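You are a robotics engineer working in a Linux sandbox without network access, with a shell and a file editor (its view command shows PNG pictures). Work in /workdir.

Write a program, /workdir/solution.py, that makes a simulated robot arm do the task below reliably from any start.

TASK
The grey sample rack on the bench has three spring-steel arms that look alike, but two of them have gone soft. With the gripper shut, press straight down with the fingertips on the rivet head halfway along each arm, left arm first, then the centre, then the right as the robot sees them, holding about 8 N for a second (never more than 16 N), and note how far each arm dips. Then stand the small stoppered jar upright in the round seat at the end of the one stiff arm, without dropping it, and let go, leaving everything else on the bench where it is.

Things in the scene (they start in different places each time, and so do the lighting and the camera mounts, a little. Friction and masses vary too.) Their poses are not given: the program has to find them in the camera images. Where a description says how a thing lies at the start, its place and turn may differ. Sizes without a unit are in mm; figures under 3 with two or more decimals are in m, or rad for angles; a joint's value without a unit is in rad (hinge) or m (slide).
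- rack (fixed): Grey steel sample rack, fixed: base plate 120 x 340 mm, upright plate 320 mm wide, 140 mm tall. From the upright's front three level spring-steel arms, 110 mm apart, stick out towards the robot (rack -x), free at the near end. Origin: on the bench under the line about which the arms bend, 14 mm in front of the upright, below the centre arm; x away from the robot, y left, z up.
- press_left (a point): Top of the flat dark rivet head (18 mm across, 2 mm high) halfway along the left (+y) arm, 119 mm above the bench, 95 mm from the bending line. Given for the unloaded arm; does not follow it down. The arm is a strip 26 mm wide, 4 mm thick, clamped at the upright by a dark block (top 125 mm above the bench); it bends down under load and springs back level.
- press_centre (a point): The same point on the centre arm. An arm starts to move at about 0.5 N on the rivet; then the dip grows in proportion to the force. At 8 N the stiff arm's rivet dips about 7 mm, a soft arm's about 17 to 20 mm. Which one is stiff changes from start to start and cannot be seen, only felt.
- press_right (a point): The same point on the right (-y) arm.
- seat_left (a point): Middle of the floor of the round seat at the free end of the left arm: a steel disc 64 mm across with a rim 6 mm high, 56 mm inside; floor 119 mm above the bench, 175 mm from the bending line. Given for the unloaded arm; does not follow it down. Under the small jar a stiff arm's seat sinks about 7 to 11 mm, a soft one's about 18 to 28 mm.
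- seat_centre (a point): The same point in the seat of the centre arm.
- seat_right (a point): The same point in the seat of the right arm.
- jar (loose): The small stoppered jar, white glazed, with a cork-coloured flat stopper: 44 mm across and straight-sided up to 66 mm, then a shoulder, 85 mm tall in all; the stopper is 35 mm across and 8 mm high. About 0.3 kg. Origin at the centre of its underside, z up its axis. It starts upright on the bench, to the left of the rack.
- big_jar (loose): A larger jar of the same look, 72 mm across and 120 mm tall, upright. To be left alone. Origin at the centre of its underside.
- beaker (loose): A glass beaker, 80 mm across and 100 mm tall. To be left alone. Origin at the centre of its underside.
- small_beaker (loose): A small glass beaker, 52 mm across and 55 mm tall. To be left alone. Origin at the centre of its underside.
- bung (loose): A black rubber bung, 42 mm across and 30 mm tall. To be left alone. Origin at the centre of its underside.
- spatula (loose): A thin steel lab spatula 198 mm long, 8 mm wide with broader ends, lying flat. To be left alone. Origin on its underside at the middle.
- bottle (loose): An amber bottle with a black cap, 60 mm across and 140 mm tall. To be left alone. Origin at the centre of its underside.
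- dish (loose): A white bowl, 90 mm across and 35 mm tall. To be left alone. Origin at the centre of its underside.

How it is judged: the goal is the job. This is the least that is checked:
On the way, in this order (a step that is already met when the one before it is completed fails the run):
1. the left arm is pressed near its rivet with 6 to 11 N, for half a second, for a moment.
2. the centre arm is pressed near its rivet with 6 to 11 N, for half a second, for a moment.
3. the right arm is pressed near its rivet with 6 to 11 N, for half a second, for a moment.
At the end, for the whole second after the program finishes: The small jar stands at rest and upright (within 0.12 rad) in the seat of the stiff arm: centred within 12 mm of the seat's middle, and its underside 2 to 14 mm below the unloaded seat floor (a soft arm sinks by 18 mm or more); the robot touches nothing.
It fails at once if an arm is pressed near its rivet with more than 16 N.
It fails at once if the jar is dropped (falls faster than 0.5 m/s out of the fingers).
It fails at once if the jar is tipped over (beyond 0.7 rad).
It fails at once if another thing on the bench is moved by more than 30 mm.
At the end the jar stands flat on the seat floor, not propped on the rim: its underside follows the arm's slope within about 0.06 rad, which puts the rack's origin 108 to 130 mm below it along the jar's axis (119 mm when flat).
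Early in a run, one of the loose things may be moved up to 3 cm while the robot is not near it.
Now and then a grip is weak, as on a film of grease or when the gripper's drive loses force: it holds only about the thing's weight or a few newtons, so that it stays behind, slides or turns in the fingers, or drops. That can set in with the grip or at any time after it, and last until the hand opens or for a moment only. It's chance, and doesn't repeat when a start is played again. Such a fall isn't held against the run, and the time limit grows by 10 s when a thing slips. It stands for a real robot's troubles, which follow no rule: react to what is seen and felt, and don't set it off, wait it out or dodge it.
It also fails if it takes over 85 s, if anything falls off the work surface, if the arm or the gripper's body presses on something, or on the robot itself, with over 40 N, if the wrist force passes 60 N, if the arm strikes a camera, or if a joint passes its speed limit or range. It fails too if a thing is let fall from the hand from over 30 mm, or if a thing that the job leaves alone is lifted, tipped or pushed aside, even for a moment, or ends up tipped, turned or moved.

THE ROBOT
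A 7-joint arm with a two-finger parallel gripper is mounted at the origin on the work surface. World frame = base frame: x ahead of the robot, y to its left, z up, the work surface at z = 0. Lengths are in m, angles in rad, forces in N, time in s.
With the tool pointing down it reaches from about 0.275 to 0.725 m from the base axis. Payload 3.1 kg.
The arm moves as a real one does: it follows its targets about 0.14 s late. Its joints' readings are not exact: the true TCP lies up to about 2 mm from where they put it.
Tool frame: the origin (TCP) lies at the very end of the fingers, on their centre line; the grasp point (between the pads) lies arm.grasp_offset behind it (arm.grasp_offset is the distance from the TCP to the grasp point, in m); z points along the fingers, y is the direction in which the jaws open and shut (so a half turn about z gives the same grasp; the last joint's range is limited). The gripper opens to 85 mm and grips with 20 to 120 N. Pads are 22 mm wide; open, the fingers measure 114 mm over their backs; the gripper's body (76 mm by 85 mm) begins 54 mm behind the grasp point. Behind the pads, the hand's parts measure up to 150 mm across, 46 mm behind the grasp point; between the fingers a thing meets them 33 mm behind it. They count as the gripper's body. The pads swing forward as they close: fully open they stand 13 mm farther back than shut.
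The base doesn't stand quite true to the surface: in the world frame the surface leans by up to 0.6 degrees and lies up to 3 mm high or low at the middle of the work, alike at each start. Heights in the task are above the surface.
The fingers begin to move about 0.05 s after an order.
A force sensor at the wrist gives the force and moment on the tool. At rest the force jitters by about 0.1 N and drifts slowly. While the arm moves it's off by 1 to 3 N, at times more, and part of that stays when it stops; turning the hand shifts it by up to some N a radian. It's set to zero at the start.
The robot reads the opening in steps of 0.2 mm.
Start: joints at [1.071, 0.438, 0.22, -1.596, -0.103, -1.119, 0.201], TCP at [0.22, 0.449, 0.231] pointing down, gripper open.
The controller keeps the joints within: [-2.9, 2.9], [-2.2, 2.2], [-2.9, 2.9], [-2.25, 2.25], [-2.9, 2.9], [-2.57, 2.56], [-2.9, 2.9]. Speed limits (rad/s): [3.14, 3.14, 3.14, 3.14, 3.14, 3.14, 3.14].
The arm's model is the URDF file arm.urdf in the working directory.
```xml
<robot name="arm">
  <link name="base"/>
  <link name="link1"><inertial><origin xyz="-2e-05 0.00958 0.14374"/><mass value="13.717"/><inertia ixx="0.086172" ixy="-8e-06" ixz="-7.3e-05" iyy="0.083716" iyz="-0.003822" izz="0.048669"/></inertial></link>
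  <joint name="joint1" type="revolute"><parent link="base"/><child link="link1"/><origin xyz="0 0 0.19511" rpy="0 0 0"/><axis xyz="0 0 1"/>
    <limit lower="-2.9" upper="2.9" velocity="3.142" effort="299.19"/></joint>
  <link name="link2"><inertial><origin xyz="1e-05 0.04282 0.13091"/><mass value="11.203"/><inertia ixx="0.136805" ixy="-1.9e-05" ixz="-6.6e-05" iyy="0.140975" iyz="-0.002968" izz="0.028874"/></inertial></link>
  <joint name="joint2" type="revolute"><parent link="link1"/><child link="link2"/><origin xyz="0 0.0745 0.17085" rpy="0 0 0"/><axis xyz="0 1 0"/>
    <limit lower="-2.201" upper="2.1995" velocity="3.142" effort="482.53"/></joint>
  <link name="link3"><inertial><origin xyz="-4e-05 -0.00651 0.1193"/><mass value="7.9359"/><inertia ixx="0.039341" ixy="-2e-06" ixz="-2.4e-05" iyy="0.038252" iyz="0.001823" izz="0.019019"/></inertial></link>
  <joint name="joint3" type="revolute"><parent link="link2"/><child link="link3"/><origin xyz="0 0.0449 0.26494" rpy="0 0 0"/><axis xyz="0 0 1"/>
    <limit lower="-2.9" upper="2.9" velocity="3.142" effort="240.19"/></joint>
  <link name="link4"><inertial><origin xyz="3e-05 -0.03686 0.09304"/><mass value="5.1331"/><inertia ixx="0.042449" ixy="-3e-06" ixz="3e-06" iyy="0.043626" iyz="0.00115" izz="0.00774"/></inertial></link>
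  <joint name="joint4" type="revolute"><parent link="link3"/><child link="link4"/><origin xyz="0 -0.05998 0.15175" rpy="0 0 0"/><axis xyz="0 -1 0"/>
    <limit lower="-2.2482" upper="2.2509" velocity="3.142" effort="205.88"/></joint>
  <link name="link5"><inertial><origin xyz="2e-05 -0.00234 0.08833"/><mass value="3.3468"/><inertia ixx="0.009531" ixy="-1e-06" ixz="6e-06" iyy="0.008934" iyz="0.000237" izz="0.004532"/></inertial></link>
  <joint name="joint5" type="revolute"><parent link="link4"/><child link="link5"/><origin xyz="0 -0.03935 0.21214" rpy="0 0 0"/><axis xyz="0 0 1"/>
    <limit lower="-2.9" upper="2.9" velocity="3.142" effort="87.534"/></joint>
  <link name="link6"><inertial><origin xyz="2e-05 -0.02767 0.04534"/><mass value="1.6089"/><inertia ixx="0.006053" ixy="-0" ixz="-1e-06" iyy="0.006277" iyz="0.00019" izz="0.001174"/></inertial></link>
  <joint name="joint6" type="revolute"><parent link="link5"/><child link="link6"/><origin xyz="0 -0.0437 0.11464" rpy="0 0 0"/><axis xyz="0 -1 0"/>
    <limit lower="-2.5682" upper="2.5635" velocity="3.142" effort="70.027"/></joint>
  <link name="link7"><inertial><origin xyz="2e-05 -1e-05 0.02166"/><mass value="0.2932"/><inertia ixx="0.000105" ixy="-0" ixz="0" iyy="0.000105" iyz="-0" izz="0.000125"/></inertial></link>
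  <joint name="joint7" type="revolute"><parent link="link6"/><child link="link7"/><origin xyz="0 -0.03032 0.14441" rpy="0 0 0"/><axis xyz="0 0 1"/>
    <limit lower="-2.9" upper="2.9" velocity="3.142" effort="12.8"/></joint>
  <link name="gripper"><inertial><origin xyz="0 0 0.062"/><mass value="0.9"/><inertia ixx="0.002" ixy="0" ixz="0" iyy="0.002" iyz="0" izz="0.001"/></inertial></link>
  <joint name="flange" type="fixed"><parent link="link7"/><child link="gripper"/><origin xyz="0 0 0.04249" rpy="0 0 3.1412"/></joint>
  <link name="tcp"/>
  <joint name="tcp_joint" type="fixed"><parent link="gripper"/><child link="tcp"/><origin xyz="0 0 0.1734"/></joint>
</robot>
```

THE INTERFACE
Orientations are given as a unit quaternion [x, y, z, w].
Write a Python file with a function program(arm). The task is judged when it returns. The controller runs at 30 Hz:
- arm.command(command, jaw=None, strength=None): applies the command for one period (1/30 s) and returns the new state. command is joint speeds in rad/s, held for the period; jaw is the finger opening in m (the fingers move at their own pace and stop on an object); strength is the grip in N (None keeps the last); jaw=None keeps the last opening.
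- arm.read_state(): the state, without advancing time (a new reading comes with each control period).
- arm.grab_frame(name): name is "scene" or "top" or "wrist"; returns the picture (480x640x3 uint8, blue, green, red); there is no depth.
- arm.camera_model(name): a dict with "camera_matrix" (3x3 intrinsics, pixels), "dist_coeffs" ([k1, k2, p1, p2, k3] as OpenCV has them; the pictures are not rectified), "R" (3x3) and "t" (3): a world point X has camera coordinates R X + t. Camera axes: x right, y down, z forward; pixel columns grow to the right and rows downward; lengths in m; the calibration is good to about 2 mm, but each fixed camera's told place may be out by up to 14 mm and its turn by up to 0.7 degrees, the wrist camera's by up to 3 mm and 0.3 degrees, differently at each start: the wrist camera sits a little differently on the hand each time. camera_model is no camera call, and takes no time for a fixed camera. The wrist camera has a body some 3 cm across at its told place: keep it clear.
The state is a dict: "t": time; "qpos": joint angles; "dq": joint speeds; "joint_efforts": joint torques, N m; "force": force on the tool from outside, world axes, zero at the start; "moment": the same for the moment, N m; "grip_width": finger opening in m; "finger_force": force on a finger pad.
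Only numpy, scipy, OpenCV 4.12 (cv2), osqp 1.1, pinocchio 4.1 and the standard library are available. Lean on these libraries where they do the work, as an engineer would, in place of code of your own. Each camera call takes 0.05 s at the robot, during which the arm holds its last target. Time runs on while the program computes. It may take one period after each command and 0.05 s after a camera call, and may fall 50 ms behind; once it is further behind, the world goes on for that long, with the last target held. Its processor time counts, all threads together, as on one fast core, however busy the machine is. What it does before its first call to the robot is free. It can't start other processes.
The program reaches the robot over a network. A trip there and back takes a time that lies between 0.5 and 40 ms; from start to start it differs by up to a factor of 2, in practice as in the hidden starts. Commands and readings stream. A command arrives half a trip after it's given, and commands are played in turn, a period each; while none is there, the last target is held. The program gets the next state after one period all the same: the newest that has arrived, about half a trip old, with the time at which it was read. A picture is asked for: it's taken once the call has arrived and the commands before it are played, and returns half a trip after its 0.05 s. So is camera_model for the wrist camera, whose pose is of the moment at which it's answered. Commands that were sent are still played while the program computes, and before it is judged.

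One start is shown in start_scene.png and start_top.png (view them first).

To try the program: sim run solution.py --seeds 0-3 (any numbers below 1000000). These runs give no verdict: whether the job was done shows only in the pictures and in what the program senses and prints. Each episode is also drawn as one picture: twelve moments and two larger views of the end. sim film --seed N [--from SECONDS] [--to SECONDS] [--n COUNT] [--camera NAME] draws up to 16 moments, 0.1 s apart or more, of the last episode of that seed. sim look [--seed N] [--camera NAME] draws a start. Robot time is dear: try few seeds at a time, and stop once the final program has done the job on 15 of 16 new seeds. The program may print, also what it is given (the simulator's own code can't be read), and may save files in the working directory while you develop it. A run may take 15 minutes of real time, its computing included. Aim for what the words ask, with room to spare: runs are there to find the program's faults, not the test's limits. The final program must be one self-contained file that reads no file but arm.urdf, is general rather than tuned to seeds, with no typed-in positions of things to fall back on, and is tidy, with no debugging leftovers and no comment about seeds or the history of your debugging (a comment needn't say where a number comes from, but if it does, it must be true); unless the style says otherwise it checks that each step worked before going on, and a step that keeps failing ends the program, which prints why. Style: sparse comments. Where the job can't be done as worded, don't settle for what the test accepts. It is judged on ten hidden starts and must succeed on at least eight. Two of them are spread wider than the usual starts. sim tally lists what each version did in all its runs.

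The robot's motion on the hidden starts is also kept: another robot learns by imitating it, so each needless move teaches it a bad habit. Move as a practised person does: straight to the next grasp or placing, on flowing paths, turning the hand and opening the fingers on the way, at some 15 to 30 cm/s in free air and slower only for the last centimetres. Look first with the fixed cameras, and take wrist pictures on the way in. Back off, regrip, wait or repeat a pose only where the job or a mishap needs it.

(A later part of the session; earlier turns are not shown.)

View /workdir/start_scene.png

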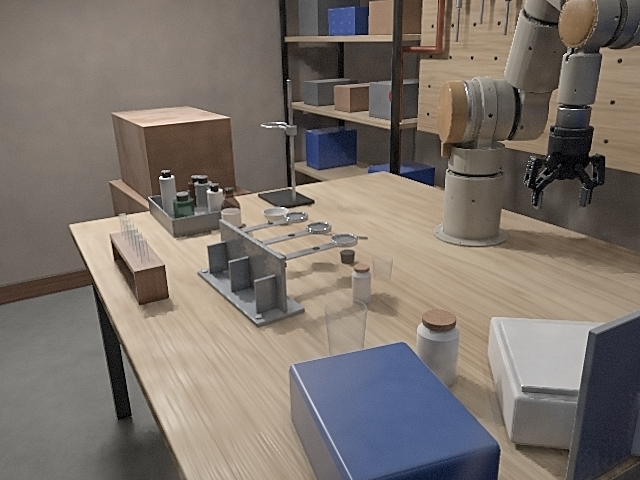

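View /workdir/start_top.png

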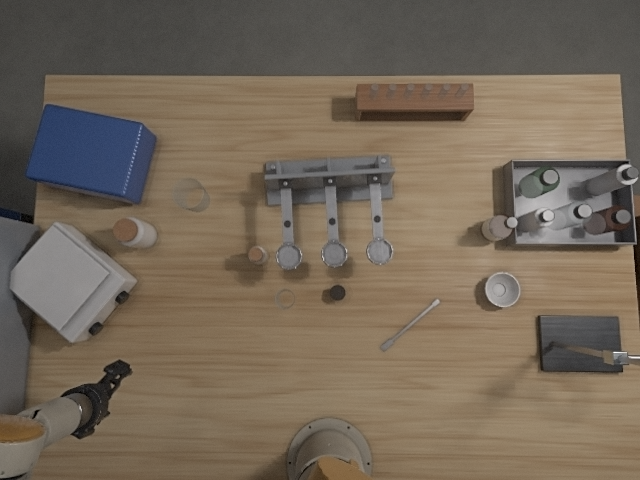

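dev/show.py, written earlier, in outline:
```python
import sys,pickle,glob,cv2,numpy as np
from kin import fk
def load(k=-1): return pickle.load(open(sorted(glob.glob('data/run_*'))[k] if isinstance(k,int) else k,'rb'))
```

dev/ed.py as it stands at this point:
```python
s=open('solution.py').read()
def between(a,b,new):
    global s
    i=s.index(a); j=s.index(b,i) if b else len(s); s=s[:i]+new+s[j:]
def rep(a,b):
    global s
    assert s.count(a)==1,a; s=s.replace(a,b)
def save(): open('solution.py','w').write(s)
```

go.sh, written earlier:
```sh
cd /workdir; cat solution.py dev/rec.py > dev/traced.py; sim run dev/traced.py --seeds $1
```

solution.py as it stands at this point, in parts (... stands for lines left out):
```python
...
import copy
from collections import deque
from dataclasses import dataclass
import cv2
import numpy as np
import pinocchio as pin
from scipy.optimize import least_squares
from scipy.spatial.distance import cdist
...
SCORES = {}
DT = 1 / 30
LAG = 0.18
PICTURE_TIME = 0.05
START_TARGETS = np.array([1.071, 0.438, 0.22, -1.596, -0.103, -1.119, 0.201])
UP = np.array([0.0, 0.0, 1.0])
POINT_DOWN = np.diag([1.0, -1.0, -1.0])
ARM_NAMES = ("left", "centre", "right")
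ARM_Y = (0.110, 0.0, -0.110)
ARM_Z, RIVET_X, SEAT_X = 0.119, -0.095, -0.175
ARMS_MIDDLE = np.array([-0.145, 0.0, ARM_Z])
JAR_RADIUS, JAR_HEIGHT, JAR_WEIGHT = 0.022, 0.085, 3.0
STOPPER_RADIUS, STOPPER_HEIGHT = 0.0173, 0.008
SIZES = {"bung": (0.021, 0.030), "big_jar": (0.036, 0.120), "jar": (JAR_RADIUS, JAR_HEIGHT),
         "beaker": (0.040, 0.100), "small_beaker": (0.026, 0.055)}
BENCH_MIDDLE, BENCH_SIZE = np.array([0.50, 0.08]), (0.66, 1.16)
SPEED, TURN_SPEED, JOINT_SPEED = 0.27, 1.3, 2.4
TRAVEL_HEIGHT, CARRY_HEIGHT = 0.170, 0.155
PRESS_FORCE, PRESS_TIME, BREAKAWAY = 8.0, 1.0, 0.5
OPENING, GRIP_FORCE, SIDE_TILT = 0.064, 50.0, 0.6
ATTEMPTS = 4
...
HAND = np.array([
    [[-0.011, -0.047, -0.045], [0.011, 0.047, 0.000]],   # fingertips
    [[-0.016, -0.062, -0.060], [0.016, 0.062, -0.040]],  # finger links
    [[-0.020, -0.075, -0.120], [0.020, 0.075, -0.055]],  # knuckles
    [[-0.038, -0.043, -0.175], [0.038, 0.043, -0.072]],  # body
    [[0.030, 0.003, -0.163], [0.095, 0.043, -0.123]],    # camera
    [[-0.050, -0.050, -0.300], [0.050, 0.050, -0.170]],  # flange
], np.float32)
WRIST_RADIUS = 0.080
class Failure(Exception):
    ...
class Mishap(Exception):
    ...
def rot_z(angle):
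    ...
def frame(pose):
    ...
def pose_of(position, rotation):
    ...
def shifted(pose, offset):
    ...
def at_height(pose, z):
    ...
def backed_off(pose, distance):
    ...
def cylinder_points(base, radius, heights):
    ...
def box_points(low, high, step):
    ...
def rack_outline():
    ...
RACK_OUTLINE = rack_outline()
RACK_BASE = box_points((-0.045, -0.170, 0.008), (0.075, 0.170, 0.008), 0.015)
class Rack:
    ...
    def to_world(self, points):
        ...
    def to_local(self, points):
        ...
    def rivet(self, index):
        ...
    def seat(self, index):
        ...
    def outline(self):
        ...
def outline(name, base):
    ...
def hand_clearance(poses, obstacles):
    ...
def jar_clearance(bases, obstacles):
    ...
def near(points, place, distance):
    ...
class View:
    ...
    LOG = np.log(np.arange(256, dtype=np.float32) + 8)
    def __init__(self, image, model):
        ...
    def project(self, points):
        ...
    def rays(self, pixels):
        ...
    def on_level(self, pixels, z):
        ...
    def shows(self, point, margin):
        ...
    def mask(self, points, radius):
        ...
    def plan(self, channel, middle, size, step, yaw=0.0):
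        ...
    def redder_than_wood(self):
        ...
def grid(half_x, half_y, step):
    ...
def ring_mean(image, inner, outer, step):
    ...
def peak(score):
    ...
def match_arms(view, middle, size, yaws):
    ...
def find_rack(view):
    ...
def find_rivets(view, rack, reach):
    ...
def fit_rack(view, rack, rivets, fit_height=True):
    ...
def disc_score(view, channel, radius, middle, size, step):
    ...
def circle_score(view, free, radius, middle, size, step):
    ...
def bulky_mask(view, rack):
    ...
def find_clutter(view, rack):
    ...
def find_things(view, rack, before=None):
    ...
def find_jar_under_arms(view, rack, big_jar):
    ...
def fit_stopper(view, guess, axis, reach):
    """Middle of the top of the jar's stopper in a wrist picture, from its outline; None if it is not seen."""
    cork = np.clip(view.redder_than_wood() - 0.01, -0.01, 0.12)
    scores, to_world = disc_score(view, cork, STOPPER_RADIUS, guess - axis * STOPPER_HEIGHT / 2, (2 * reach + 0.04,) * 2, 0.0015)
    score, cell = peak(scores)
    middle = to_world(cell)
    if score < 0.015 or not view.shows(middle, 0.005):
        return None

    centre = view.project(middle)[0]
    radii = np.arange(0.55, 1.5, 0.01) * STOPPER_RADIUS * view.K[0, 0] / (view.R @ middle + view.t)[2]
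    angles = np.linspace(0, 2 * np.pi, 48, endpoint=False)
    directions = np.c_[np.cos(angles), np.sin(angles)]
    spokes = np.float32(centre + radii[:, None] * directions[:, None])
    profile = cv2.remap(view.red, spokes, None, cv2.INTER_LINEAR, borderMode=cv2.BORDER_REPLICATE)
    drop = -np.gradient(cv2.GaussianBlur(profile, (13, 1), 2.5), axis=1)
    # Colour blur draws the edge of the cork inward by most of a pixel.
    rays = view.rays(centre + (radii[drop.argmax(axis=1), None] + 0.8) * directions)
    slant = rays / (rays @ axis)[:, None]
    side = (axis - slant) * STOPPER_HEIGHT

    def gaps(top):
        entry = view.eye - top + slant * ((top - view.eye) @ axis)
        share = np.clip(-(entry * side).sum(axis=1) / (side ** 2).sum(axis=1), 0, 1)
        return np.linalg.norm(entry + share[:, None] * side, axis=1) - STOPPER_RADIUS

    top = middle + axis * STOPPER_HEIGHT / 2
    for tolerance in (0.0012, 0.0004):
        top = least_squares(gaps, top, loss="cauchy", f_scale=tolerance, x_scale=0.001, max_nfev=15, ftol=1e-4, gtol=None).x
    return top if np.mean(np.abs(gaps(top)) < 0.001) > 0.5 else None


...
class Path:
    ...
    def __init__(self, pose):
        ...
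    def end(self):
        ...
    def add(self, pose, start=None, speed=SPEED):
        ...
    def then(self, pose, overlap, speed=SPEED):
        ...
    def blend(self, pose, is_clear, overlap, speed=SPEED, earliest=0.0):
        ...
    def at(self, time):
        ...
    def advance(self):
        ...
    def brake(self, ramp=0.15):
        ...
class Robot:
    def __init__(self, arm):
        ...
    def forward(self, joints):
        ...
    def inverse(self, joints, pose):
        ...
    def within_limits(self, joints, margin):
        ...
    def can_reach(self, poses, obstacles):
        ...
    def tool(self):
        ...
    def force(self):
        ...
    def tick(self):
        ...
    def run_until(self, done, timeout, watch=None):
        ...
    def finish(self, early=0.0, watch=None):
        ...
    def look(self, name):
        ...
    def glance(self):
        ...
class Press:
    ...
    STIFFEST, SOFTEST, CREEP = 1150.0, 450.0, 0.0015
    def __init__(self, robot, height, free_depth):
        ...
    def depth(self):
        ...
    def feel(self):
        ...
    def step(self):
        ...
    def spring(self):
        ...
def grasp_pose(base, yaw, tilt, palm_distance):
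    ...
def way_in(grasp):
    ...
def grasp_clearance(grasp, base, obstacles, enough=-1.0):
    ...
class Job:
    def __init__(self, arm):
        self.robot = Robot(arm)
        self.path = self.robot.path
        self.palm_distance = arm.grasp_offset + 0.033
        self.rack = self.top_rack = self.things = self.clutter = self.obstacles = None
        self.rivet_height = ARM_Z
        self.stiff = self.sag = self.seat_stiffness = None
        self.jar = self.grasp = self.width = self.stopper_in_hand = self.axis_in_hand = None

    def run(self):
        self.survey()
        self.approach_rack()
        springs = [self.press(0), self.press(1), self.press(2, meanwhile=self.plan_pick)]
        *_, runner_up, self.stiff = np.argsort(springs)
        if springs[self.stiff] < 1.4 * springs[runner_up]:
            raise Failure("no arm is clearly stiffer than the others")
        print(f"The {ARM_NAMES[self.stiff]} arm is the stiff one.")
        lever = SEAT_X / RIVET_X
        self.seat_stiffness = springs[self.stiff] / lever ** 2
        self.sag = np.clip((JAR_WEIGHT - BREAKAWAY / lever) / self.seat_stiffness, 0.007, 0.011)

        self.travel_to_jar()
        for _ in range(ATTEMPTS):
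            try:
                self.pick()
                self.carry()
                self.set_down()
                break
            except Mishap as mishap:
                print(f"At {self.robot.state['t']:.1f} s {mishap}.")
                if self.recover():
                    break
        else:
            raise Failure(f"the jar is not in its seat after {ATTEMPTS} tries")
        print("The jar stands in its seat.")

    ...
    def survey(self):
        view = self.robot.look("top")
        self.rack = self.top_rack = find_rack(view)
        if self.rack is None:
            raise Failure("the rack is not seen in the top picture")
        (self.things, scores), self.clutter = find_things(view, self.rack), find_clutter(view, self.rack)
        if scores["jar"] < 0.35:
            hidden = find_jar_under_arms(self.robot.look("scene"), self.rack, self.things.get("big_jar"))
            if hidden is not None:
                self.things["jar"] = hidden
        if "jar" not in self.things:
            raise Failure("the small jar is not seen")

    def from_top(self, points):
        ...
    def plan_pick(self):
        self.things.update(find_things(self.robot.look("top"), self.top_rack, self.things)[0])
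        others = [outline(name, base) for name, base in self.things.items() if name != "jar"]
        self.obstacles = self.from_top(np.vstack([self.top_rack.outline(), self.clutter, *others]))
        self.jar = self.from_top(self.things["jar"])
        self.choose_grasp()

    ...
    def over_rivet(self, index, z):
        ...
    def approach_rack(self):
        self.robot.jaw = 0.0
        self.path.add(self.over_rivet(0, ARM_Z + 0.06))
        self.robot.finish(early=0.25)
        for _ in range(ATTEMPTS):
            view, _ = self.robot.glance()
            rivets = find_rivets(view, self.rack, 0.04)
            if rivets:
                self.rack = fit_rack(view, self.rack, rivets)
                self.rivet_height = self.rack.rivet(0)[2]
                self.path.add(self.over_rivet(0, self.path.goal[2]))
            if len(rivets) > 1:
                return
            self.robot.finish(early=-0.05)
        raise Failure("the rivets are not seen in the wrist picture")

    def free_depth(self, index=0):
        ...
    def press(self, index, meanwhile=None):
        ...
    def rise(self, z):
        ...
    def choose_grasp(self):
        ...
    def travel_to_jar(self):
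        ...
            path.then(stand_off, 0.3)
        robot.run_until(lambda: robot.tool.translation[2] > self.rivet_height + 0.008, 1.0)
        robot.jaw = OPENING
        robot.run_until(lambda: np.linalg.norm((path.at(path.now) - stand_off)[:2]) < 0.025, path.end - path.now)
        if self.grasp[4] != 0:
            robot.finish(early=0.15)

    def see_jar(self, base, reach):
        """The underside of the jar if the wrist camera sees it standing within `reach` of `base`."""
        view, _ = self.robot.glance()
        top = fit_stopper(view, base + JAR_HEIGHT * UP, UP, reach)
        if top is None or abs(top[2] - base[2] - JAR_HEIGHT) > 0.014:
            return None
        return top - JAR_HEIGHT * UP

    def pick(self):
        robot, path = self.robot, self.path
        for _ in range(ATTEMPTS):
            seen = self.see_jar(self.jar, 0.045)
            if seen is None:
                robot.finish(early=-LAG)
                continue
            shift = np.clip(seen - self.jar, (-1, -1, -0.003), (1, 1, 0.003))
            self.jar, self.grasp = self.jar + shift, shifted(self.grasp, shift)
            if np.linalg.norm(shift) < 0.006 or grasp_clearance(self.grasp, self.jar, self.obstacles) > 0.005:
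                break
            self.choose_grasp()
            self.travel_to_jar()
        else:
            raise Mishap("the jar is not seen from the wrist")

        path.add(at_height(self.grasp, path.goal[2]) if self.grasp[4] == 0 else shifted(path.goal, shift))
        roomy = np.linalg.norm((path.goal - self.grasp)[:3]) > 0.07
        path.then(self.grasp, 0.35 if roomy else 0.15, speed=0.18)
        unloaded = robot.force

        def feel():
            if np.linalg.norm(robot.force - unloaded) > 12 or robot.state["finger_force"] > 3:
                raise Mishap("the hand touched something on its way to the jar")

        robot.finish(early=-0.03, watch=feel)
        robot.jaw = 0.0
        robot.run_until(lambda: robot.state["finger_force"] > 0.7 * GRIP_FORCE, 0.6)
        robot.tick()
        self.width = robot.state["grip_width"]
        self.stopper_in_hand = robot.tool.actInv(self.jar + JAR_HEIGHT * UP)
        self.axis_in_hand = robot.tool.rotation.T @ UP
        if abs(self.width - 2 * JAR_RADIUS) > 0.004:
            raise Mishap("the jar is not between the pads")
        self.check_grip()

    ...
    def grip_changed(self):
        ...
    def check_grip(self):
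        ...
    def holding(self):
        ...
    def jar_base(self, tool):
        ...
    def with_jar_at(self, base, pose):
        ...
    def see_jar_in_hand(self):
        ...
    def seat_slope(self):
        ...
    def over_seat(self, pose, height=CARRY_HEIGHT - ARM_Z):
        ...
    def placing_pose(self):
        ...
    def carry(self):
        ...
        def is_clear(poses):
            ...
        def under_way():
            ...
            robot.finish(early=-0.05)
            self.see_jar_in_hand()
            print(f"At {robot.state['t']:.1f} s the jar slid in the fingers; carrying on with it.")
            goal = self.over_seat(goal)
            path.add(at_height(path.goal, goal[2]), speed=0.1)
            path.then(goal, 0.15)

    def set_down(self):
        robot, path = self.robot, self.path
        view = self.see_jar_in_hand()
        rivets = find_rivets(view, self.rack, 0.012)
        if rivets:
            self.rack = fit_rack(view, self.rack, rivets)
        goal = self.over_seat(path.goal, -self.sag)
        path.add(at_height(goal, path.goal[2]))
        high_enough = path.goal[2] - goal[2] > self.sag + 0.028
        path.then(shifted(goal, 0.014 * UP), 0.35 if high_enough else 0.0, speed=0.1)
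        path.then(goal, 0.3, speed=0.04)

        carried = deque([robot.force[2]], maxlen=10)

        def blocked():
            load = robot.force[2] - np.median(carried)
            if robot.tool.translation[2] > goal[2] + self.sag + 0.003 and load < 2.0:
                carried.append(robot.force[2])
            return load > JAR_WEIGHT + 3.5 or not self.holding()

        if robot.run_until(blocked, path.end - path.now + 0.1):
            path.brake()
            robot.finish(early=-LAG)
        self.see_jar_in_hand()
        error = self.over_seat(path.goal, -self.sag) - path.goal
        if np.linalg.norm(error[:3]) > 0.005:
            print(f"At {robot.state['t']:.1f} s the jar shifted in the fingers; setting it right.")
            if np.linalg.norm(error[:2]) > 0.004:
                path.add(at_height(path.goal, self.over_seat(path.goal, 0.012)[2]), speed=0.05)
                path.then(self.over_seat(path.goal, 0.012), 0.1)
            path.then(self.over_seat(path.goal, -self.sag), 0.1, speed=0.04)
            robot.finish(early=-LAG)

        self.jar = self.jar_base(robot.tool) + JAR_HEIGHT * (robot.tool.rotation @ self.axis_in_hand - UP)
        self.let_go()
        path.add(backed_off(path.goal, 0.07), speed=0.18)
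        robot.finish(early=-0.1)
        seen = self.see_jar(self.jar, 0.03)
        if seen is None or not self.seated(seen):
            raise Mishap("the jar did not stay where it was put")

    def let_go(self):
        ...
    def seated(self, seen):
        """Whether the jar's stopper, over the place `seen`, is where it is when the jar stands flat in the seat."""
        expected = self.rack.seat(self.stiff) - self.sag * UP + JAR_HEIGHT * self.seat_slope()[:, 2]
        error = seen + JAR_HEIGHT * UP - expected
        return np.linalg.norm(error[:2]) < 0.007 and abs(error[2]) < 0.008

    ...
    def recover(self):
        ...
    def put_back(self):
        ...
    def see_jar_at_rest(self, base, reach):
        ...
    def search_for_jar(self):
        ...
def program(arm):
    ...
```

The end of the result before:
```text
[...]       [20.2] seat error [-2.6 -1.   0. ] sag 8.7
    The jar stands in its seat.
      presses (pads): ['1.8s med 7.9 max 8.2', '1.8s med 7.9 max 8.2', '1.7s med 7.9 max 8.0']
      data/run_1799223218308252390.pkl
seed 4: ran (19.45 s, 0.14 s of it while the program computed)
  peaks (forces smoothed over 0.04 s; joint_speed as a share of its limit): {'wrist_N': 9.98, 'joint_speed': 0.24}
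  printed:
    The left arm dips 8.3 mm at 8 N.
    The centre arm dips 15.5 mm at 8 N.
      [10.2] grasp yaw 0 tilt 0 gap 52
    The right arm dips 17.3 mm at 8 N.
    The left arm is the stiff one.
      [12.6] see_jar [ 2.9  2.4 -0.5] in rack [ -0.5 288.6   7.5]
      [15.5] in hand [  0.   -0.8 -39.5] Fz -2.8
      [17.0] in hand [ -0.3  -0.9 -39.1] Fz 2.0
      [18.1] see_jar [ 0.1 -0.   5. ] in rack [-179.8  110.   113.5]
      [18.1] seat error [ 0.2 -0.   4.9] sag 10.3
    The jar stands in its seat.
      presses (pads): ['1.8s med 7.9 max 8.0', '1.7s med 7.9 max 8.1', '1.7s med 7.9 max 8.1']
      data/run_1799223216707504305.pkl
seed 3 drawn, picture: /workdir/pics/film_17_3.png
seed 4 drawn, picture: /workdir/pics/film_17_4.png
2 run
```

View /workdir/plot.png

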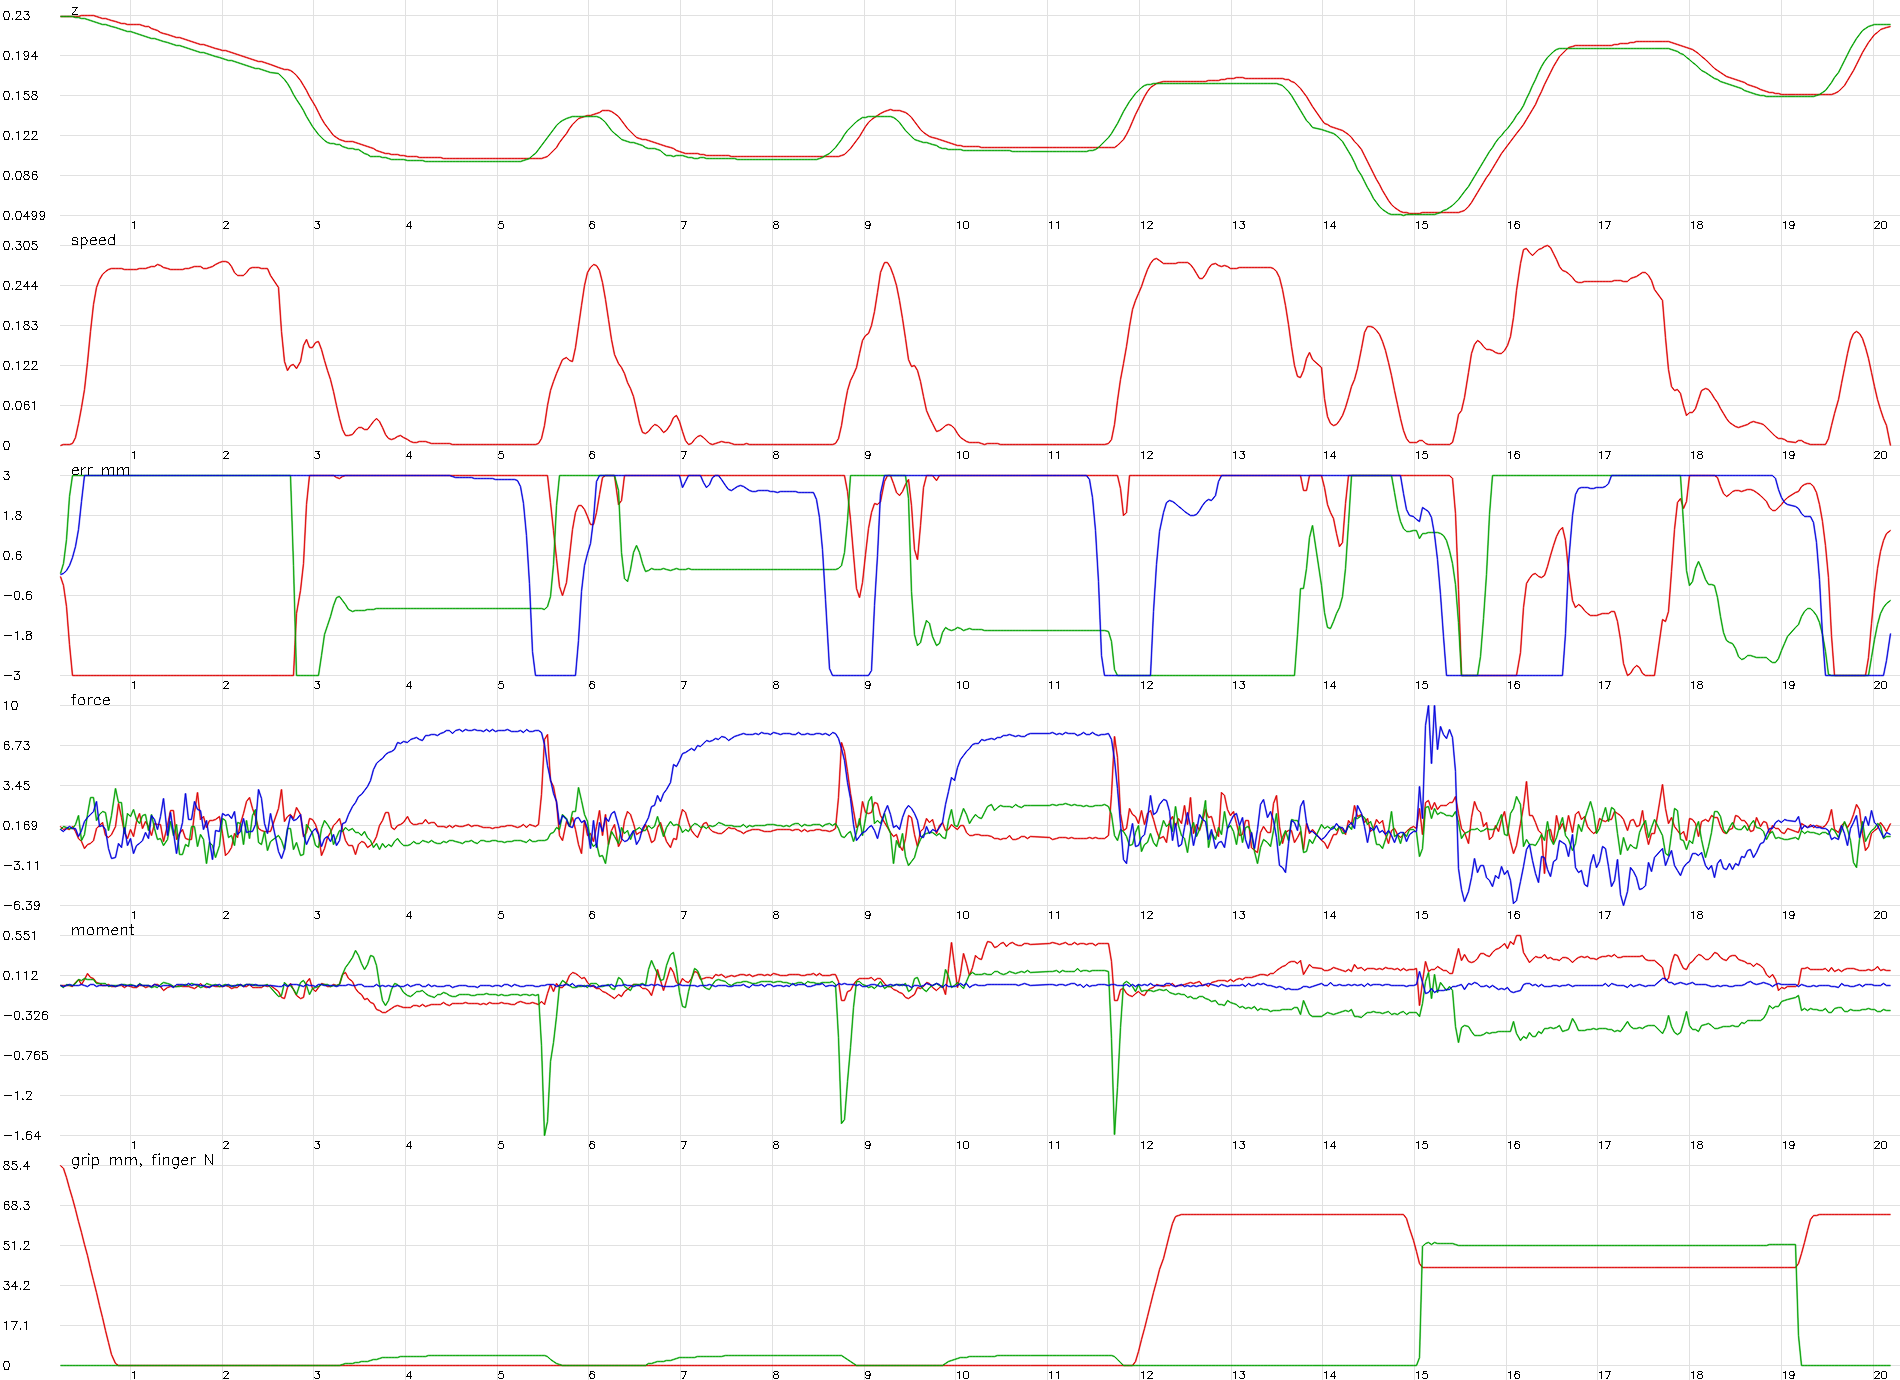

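```bash
cd /workdir; cat > dev/t_run.py <<'E'
import sys,time; sys.path[:0]=['.','dev']
from solution import *; from show import load,fk
np.set_printoptions(precision=1,suppress=True)
out=[]
for f in sys.argv[1:]:
    d=load(f); tops=[p[1] for p in d['pics'] if p[0]=='top']; v=View(tops[0],d['models']['top']); r=find_rack(v); th,sc=find_things(v,r); v2=View(tops[1],d['models']['top']); th2,sc2=find_things(v2,r,th)
    print({k:round(x,2) for k,x in sc.items()},{k:round(x,2) for k,x in sc2.items()})
    row=[]
    for im,o in ((tops[0],th),(tops[1],th2)):
        im=im.copy()
        for k in o: cv2.circle(im,tuple(v.project(o[k]+UP*SIZES[k][1])[0].round().astype(int).tolist()),int(SIZES[k][0]*480),(0,0,255),1)
        row.append(cv2.resize(im[120:380,60:460],None,fx=2,fy=2))
    out.append(np.hstack(row))
    wm=d['models']['wrist']; mount=pin.SE3(wm['R'],wm['t'])*fk(d['pics'][0][2]['qpos'])
    for n,im,b,a,k in d['pics']:
        if n!='wrist': continue
        T=fk(b['qpos']); C=mount*T.inverse(); w=View(im,{**wm,'R':C.rotation,'t':C.translation}); rv=find_rivets(w,r,0.04 if a['t']<5 else 0.012)
        if rv: r=fit_rack(w,r,rv); print('  t %.1f rack'%a['t'],list(rv),r.origin*1e3,np.degrees(r.yaw).round(2))
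    S=[l[0] for l in d['log']]
    for a,b in zip(S,S[1:]):
        if a['finger_force']<0.1<b['finger_force'] and b['grip_width']<0.003: print('  touch z %.1f'%(1e3*fk(b['qpos']).translation[2]))
cv2.imwrite('m.png',np.vstack(out))
E
python dev/t_run.py data/run_1799223218308252390.pkl data/run_1799223216707504305.pkl
```

View /workdir/m.png

```text
{'bung': 0.58, 'big_jar': 0.82, 'jar': 0.56, 'beaker': 1.16, 'small_beaker': 0.94} {'bung': 0.11, 'big_jar': 0.82, 'jar': 0.62, 'beaker': 1.17, 'small_beaker': 0.75}
  t 2.6 rack [0, 1] [707.8 -87.4  -2.3] 1.78
  t 17.7 rack [2] [705.5 -85.6  -2.3] 1.78
  t 20.2 rack [2] [706.5 -84.5  -2.3] 1.78
  touch z 117.0
  touch z 117.1
  touch z 116.7
{'bung': 0.52, 'big_jar': 0.97, 'jar': 0.73, 'beaker': 1.18, 'small_beaker': 1.15} {'bung': 0.17, 'big_jar': 0.91, 'jar': 0.93, 'beaker': 1.08, 'small_beaker': 0.77}
  t 2.4 rack [0, 1] [ 640.6 -102.1   -8.2] 4.67
  t 15.6 rack [0, 1] [ 642.  -100.7   -5.1] 5.14
  t 17.0 rack [0, 1] [ 641.8 -100.6   -6.1] 5.45
  t 18.1 rack [0, 1] [641.6 -99.9  -5.5] 5.43
  touch z 116.8
  touch z 117.2
  touch z 116.7
```

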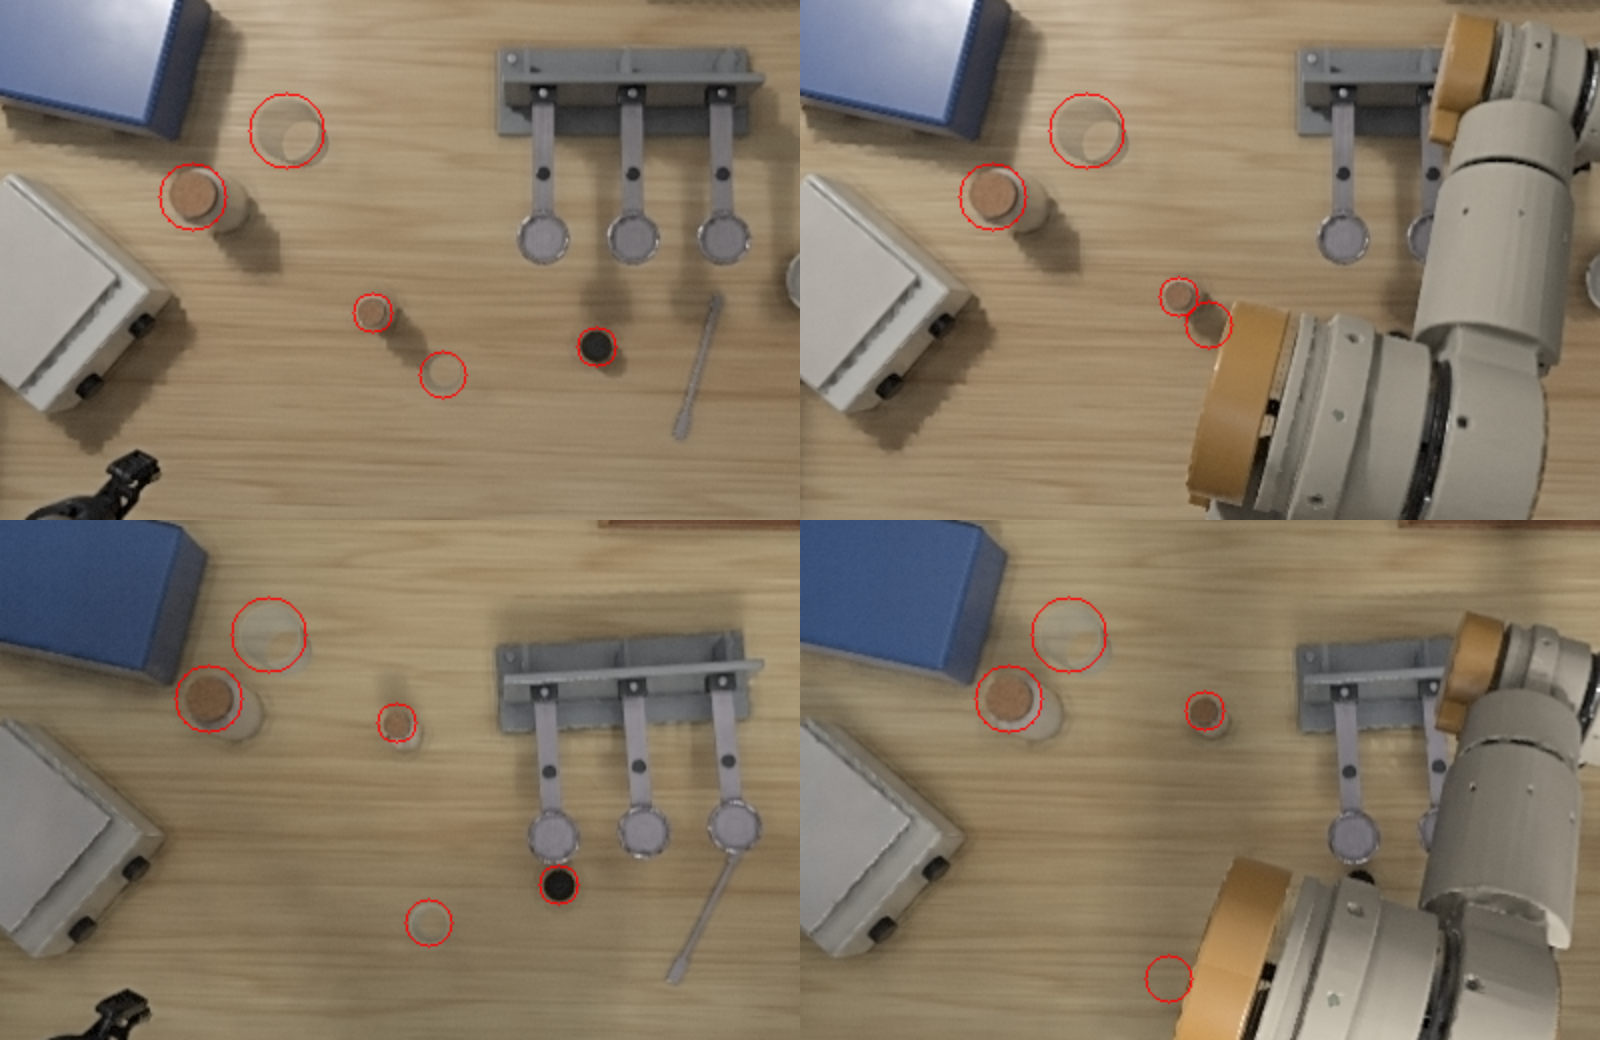

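```bash
cd /workdir; cat > dev/e7.py <<'E'
from ed import *
rep('''        self.things.update(find_things(self.robot.look("top"), self.top_rack, self.things)[0])
''','''        things, scores = find_things(self.robot.look("top"), self.top_rack, self.things)
        for name, base in things.items():
            if scores[name] > 0.7 * self.scores[name] and np.linalg.norm(base - self.things[name]) < 0.04:
                self.things[name] = base
''')
rep('''        (self.things, scores), self.clutter = find_things(view, self.rack), find_clutter(view, self.rack)
        if scores["jar"] < 0.35:''','''        (self.things, self.scores), self.clutter = find_things(view, self.rack), find_clutter(view, self.rack)
        if self.scores["jar"] < 0.35:''')
rep("self.things = self.clutter","self.things = self.scores = self.clutter")
rep('''    # Colour blur draws the edge of the cork inward by most of a pixel.
    rays = view.rays(centre + (radii[drop.argmax(axis=1), None] + 0.8) * directions)''','''    # Colour blur draws the edge of the cork a little inward.
    rays = view.rays(centre + (radii[drop.argmax(axis=1), None] + 0.4) * directions)''')
between('    def see_jar(self','    def pick(self','''    def see_jar(self, base, reach):
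        """The place under the jar's stopper, if the wrist camera sees it standing within `reach` of `base`."""
        view, _ = self.robot.glance()
        top = fit_stopper(view, base + JAR_HEIGHT * UP, UP, reach)
        if top is None or abs(top[2] - base[2] - JAR_HEIGHT) > 0.014:
            return None
        on_level = view.on_level(view.project(top), base[2] + JAR_HEIGHT)[0]
        return np.r_[(top + on_level)[:2] / 2, base[2]]

''')
rep("shift = np.clip(seen - self.jar, (-1, -1, -0.003), (1, 1, 0.003))","shift = seen - self.jar")
between('        goal = self.over_seat(path.goal, -self.sag)\n','        self.jar = self.jar_base(robot.tool)','''        for _ in range(ATTEMPTS):
            self.lower_into_seat()
            self.see_jar_in_hand()
            over = self.over_seat(path.goal, 0.02)
            if np.linalg.norm((over - path.goal)[:2]) < 0.0045:
                break
            print(f"At {robot.state['t']:.1f} s the jar is off the middle of the seat; setting it right.")
            path.add(at_height(path.goal, over[2]), speed=0.06)
            robot.finish(early=0.1)

''')
rep('''    def set_down(self):''','''    def lower_into_seat(self):
        """Lower the jar until the springy seat carries its weight."""
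        robot, path = self.robot, self.path
        goal = self.over_seat(path.goal, -self.sag)
        path.add(at_height(goal, path.goal[2]))
        high_enough = path.goal[2] - goal[2] > self.sag + 0.028
        path.then(shifted(goal, 0.016 * UP), 0.35 if high_enough else 0.0, speed=0.1)
        path.then(shifted(goal, 0.002 * UP), 0.3, speed=0.04)

        carried, recent = deque([robot.force[2]], maxlen=20), deque(maxlen=4)

        def weigh():
            z, force = robot.tool.translation[2], robot.force[2]
            recent.append((z, force))
            if z > goal[2] + self.sag + 0.004 and force < np.mean(carried) + 2.5:
                carried.append(force)

        def blocked():
            return not self.holding() or bool(recent) and np.mean(recent, axis=0)[1] > np.mean(carried) + JAR_WEIGHT + 3

        if robot.run_until(blocked, path.end - path.now, weigh):
            path.brake()
            robot.finish(early=-LAG, watch=weigh)
        if self.holding():
            z, force = np.mean(recent, axis=0)
            lacking = JAR_WEIGHT - (force - np.mean(carried))
            path.add(at_height(path.goal, max(z - lacking / self.seat_stiffness, goal[2] - 0.004)), speed=0.04)
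            robot.finish(early=-0.03)

    def set_down(self):''')
rep("and abs(error[2]) < 0.008","and abs(error[2]) < 0.02")
save()
E
PYTHONPATH=dev python dev/e7.py
cat > dev/inject.py <<'E'

# dev only: force the jaws open once, a given time after the first grip
_cmd=_Rec.command
def _faulty(s,c,jaw=None,strength=None):
    st=s.a.read_state()
    if not hasattr(s,'t0') and st['finger_force']>30: s.t0=st['t']
    if hasattr(s,'t0') and _AT<st['t']-s.t0<_AT+_FOR and jaw==0: jaw=_JAW
    return _cmd(s,c,jaw,strength)
_Rec.command=_faulty
E
cat > dev/inj.sh <<'E'
cd /workdir; (cat solution.py dev/rec.py dev/inject.py; echo "_AT,_FOR,_JAW=$2,$3,${4:-0.046}") > dev/injected.py; sim run dev/injected.py --seeds $1
E
bash dev/inj.sh 5 0.05 0.5; bash dev/inj.sh 6 1.2 0.3; python dev/show.py
```

View /workdir/m.png

```text
seed 5: ran (21.35 s, 0.19 s of it while the program computed)
  peaks (forces smoothed over 0.04 s; joint_speed as a share of its limit): {'wrist_N': 11.09, 'joint_speed': 0.17}
  printed:
    The left arm dips 16.0 mm at 8 N.
    The centre arm dips 7.2 mm at 8 N.
      [10.1] grasp yaw 0 tilt 0 gap 20
    The right arm dips 17.8 mm at 8 N.
    The centre arm is the stiff one.
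      [12.3] see_jar [-0.9  2.2  0. ] in rack [-156.6  238.7    4. ]
    At 13.8 s the grip went weak.
      [14.0] in hand [  0.6  -1.8 -39.9] Fz 0.4
      [14.2] see_jar [1.1 0.7 0. ] in rack [-155.5  239.4    4. ]
      [14.4] see_jar [1.2 0.6 0. ] in rack [-155.4  239.4    4. ]
      [14.5] see_jar [1.2 0.6 0. ] in rack [-155.4  239.3    4. ]
      [17.1] in hand [ -0.9  -1.4 -37.5] Fz -2.0
      [18.9] in hand [ -0.8  -1.2 -37.7] Fz -1.0
      [20.0] see_jar [-0.2 -0.8  0. ] in rack [-179.2   -1.1  110. ]
      [20.1] seat error [ 0.1 -1.1 -0. ] sag 8.8
    The jar stands in its seat.
      presses (pads): ['1.8s med 7.9 max 8.1', '1.6s med 7.9 max 8.0', '1.8s med 7.9 max 8.0']
      data/run_1799223309169791449.pkl
seed 5 drawn, picture: /workdir/pics/film_18_5.png
1 run
seed 6: ran (19.81 s, 0.1 s of it while the program computed)
  peaks (forces smoothed over 0.04 s; joint_speed as a share of its limit): {'wrist_N': 11.07, 'joint_speed': 0.22}
  printed:
    The left arm dips 7.1 mm at 8 N.
    The centre arm dips 18.2 mm at 8 N.
      [9.9] grasp yaw 0 tilt 0 gap 21
    The right arm dips 15.7 mm at 8 N.
    The left arm is the stiff one.
      [12.3] see_jar [-1.3  2.2  0. ] in rack [-132.4  278.5    0.7]
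      [15.1] in hand [ -8.5 -27.9  -4. ] Fz 0.5
    At 15.1 s the jar slid in the fingers; carrying on with it.
    At 15.4 s the jar has left the hand.
      [17.0] see_jar False in rack False
      [17.2] see_jar False in rack False
      [17.4] see_jar False in rack False
      [17.6] see_jar False in rack False
      [17.8] see_jar False in rack False
      [17.9] see_jar False in rack False
      [18.1] see_jar False in rack False
      [18.3] see_jar False in rack False
    Stopped: the jar is lost.
      presses (pads): ['1.6s med 7.9 max 8.0', '1.8s med 7.9 max 8.2', '1.8s med 7.9 max 8.0']
      data/run_1799223330367412281.pkl
seed 6 drawn, picture: /workdir/pics/film_19_6.png
1 run
```

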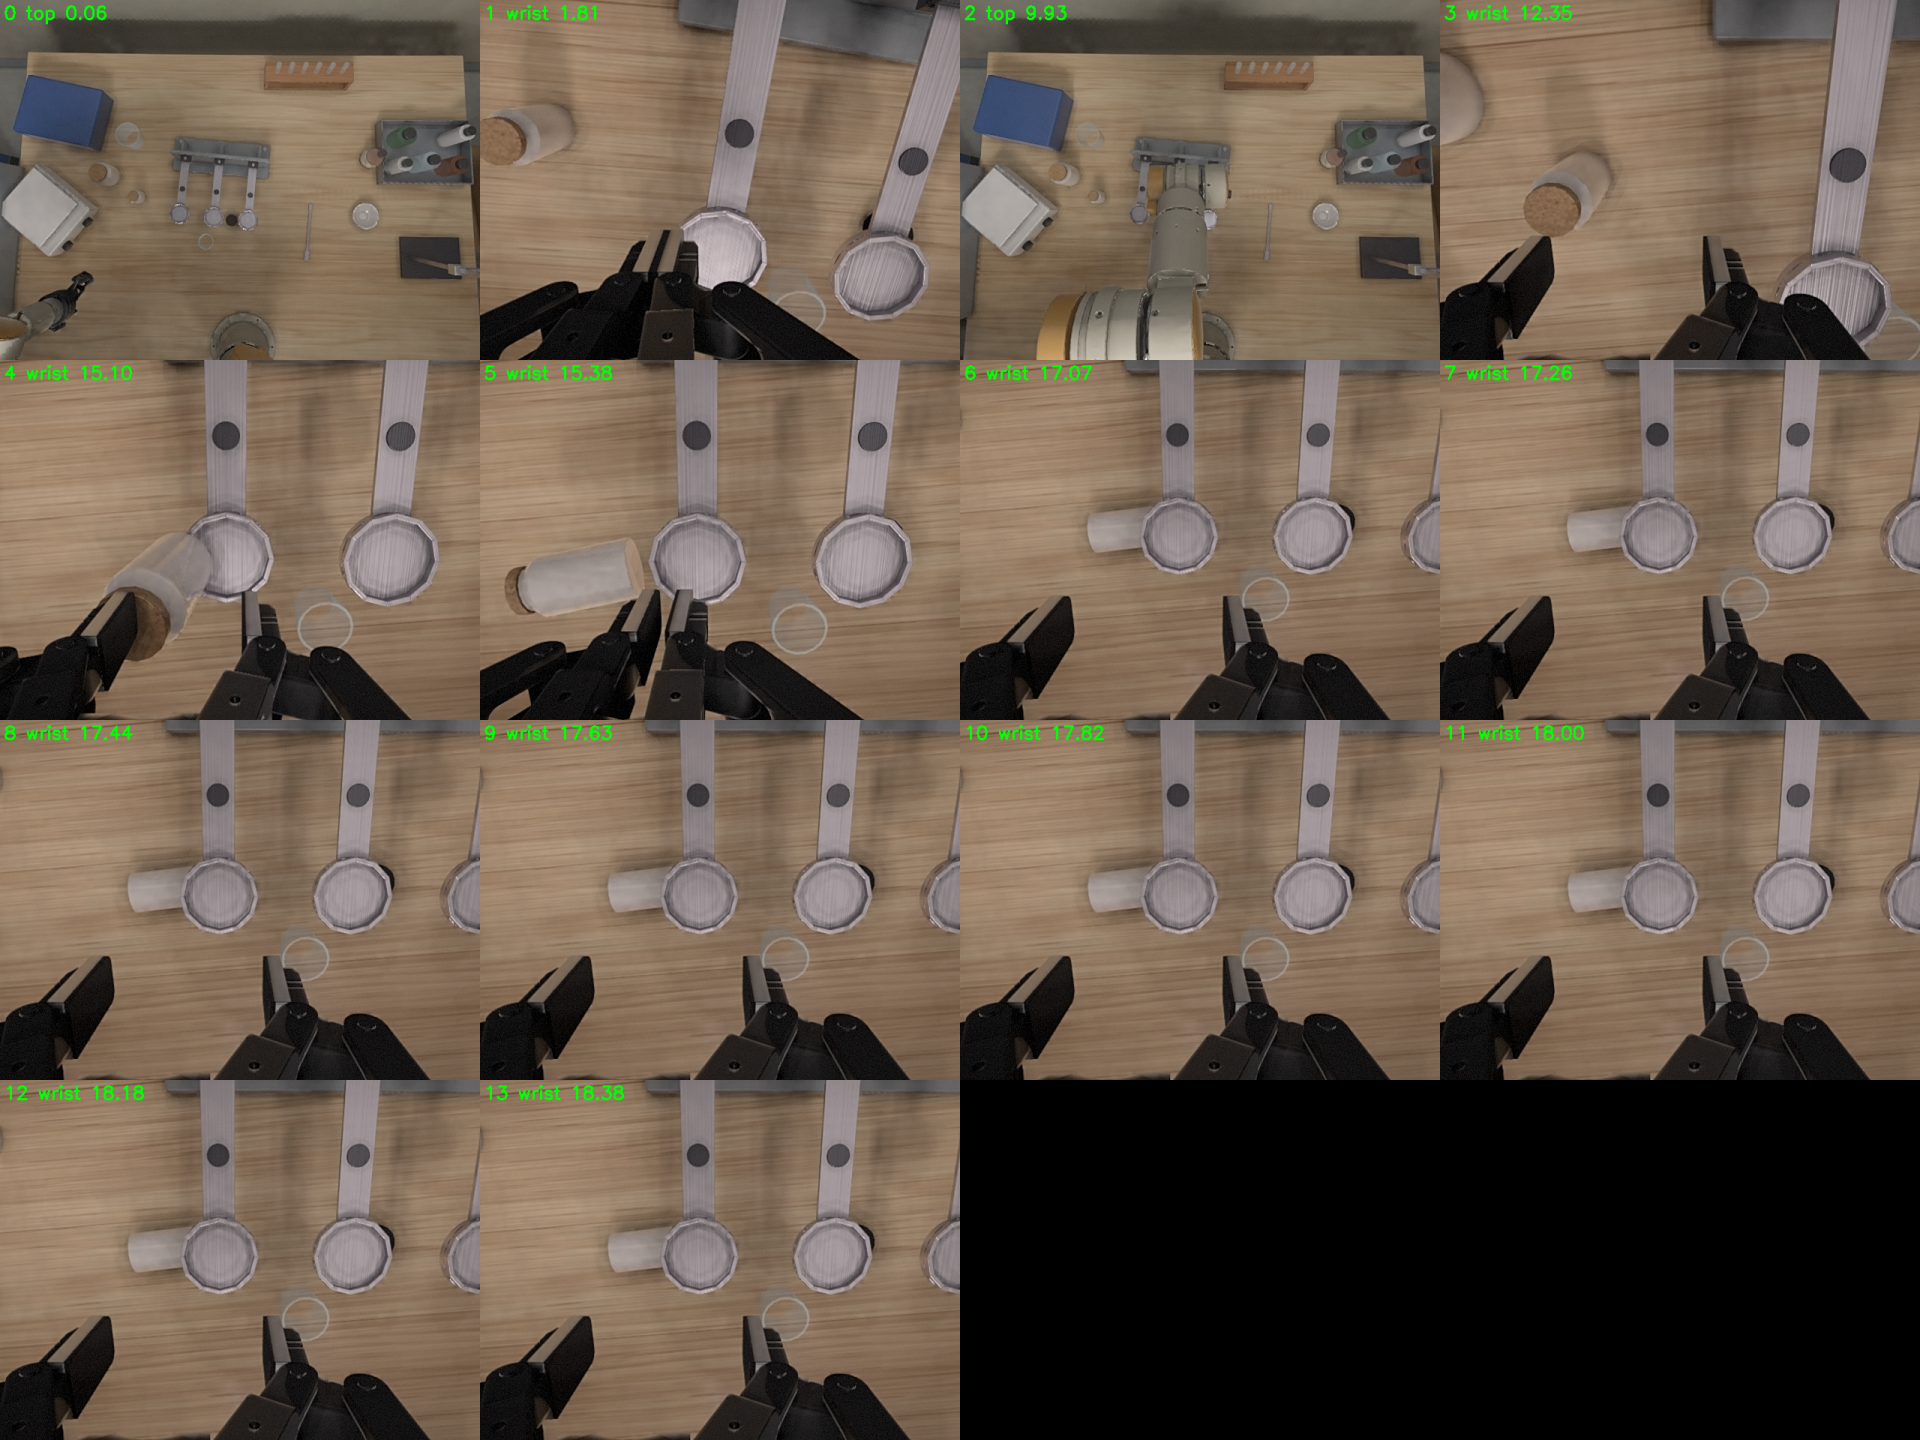

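```bash
cd /workdir; for s in 23 29 84 92; do bash dev/go.sh $s > dev/out_$s.txt & done; wait; cat dev/out_{23,29,84,92}.txt
```

```text
seed 23: ran (25.94 s, 0.48 s of it while the program computed)
  peaks (forces smoothed over 0.04 s; joint_speed as a share of its limit): {'wrist_N': 10.73, 'joint_speed': 0.71}
  printed:
    The left arm dips 16.3 mm at 8 N.
    The centre arm dips 18.4 mm at 8 N.
      [11.4] grasp yaw 75 tilt 23 gap 14
    The right arm dips 7.1 mm at 8 N.
    The right arm is the stiff one.
      [13.9] see_jar [ 10.2 -22.3   0. ] in rack [-140.   142.2    0.2]
      [14.0] grasp yaw -60 tilt -55 gap 18
      [17.1] see_jar [0.9 0.3 0. ] in rack [-139.2  142.5    0.2]
      [21.6] in hand [ 43.9  -1.4 -40.9] Fz -3.0
      [23.5] in hand [ 43.9  -1.4 -40.9] Fz 1.1
      [24.6] see_jar [-0.5  0.6  0. ] in rack [-179.7 -109.4  108.4]
      [24.6] seat error [-0.4  0.7 -1.7] sag 8.8
    The jar stands in its seat.
      presses (pads): ['3.0s med 7.4 max 7.7', '1.8s med 7.9 max 8.3', '1.6s med 7.9 max 8.0']
      data/run_1799223364613428855.pkl
seed 23 drawn, picture: /workdir/pics/film_20_23.png
1 run
seed 29: ran (25.12 s, 0.42 s of it while the program computed)
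  peaks (forces smoothed over 0.04 s; joint_speed as a share of its limit): {'wrist_N': 9.32, 'joint_speed': 0.7}
  printed:
    The left arm dips 15.9 mm at 8 N.
    The centre arm dips 17.9 mm at 8 N.
      [10.5] grasp yaw -75 tilt 0 gap 16
    The right arm dips 7.1 mm at 8 N.
    The right arm is the stiff one.
      [13.6] see_jar [-4.9 38.9  0. ] in rack [-80.2 515.3   2.2]
      [13.6] grasp yaw 75 tilt -30 gap 5
      [16.5] see_jar [-0.9 -4.8  0. ] in rack [-80.9 510.5   2.2]
      [20.8] in hand [ 13.8  -0.7 -35.2] Fz -1.9
      [22.6] in hand [ 13.8  -0.7 -35.3] Fz 1.2
      [23.8] see_jar [0.1 0.4 0. ] in rack [-179.1 -109.7  109.3]
      [23.8] seat error [ 0.2  0.3 -0.9] sag 8.8
    The jar stands in its seat.
      presses (pads): ['1.7s med 7.9 max 8.1', '1.8s med 7.9 max 8.1', '1.7s med 7.9 max 8.0']
      data/run_1799223367081405561.pkl
seed 29 drawn, picture: /workdir/pics/film_23_29.png
1 run
seed 84: ran (24.03 s, 0.34 s of it while the program computed)
  peaks (forces smoothed over 0.04 s; joint_speed as a share of its limit): {'wrist_N': 12.61, 'joint_speed': 0.76}
  printed:
    The left arm dips 10.0 mm at 8 N.
    The centre arm dips 19.2 mm at 8 N.
      [12.3] grasp yaw -90 tilt -45 gap 16
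    The right arm dips 7.0 mm at 8 N.
    The right arm is the stiff one.
      [15.2] see_jar [-26.   -3.9   0. ] in rack [-193.8  141.8    3.8]
      [19.8] in hand [ 28.   -1.6 -35.4] Fz -4.1
      [21.6] in hand [ 28.1  -1.6 -35.5] Fz -0.1
      [22.7] see_jar [0.1 0.4 0. ] in rack [-179.  -109.6  110.5]
      [22.7] seat error [0.2 0.4 0.2] sag 8.6
    The jar stands in its seat.
      presses (pads): ['0.7s med 10.9 max 12.7', '3.3s med 7.4 max 12.3', '1.6s med 7.9 max 8.1', '1.6s med 7.9 max 8.0']
      data/run_1799223363166923781.pkl
seed 84 drawn, picture: /workdir/pics/film_22_84.png
1 run
seed 92: ran (21.78 s, 0.4 s of it while the program computed)
  peaks (forces smoothed over 0.04 s; joint_speed as a share of its limit): {'wrist_N': 10.1, 'joint_speed': 0.76}
  printed:
    The left arm dips 17.0 mm at 8 N.
    The centre arm dips 17.2 mm at 8 N.
      [10.1] grasp yaw -60 tilt -65 gap 17
    The right arm dips 7.0 mm at 8 N.
    The right arm is the stiff one.
      [12.9] see_jar [ 16.2 -12.4   0. ] in rack [-125.7   97.9    5.9]
      [17.5] in hand [ 48.8  -1.3 -31.6] Fz -4.8
      [19.3] in hand [ 48.9  -1.2 -31.8] Fz 0.9
      [20.4] see_jar [-1.4 -0.8  0. ] in rack [-180.5 -110.5  113.2]
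      [20.5] seat error [-1.3 -0.6  3. ] sag 8.7
    The jar stands in its seat.
      presses (pads): ['1.7s med 8.0 max 8.1', '1.8s med 7.9 max 8.2', '1.7s med 7.9 max 8.0']
      data/run_1799223360406224506.pkl
seed 92 drawn, picture: /workdir/pics/film_21_92.png
1 run
```

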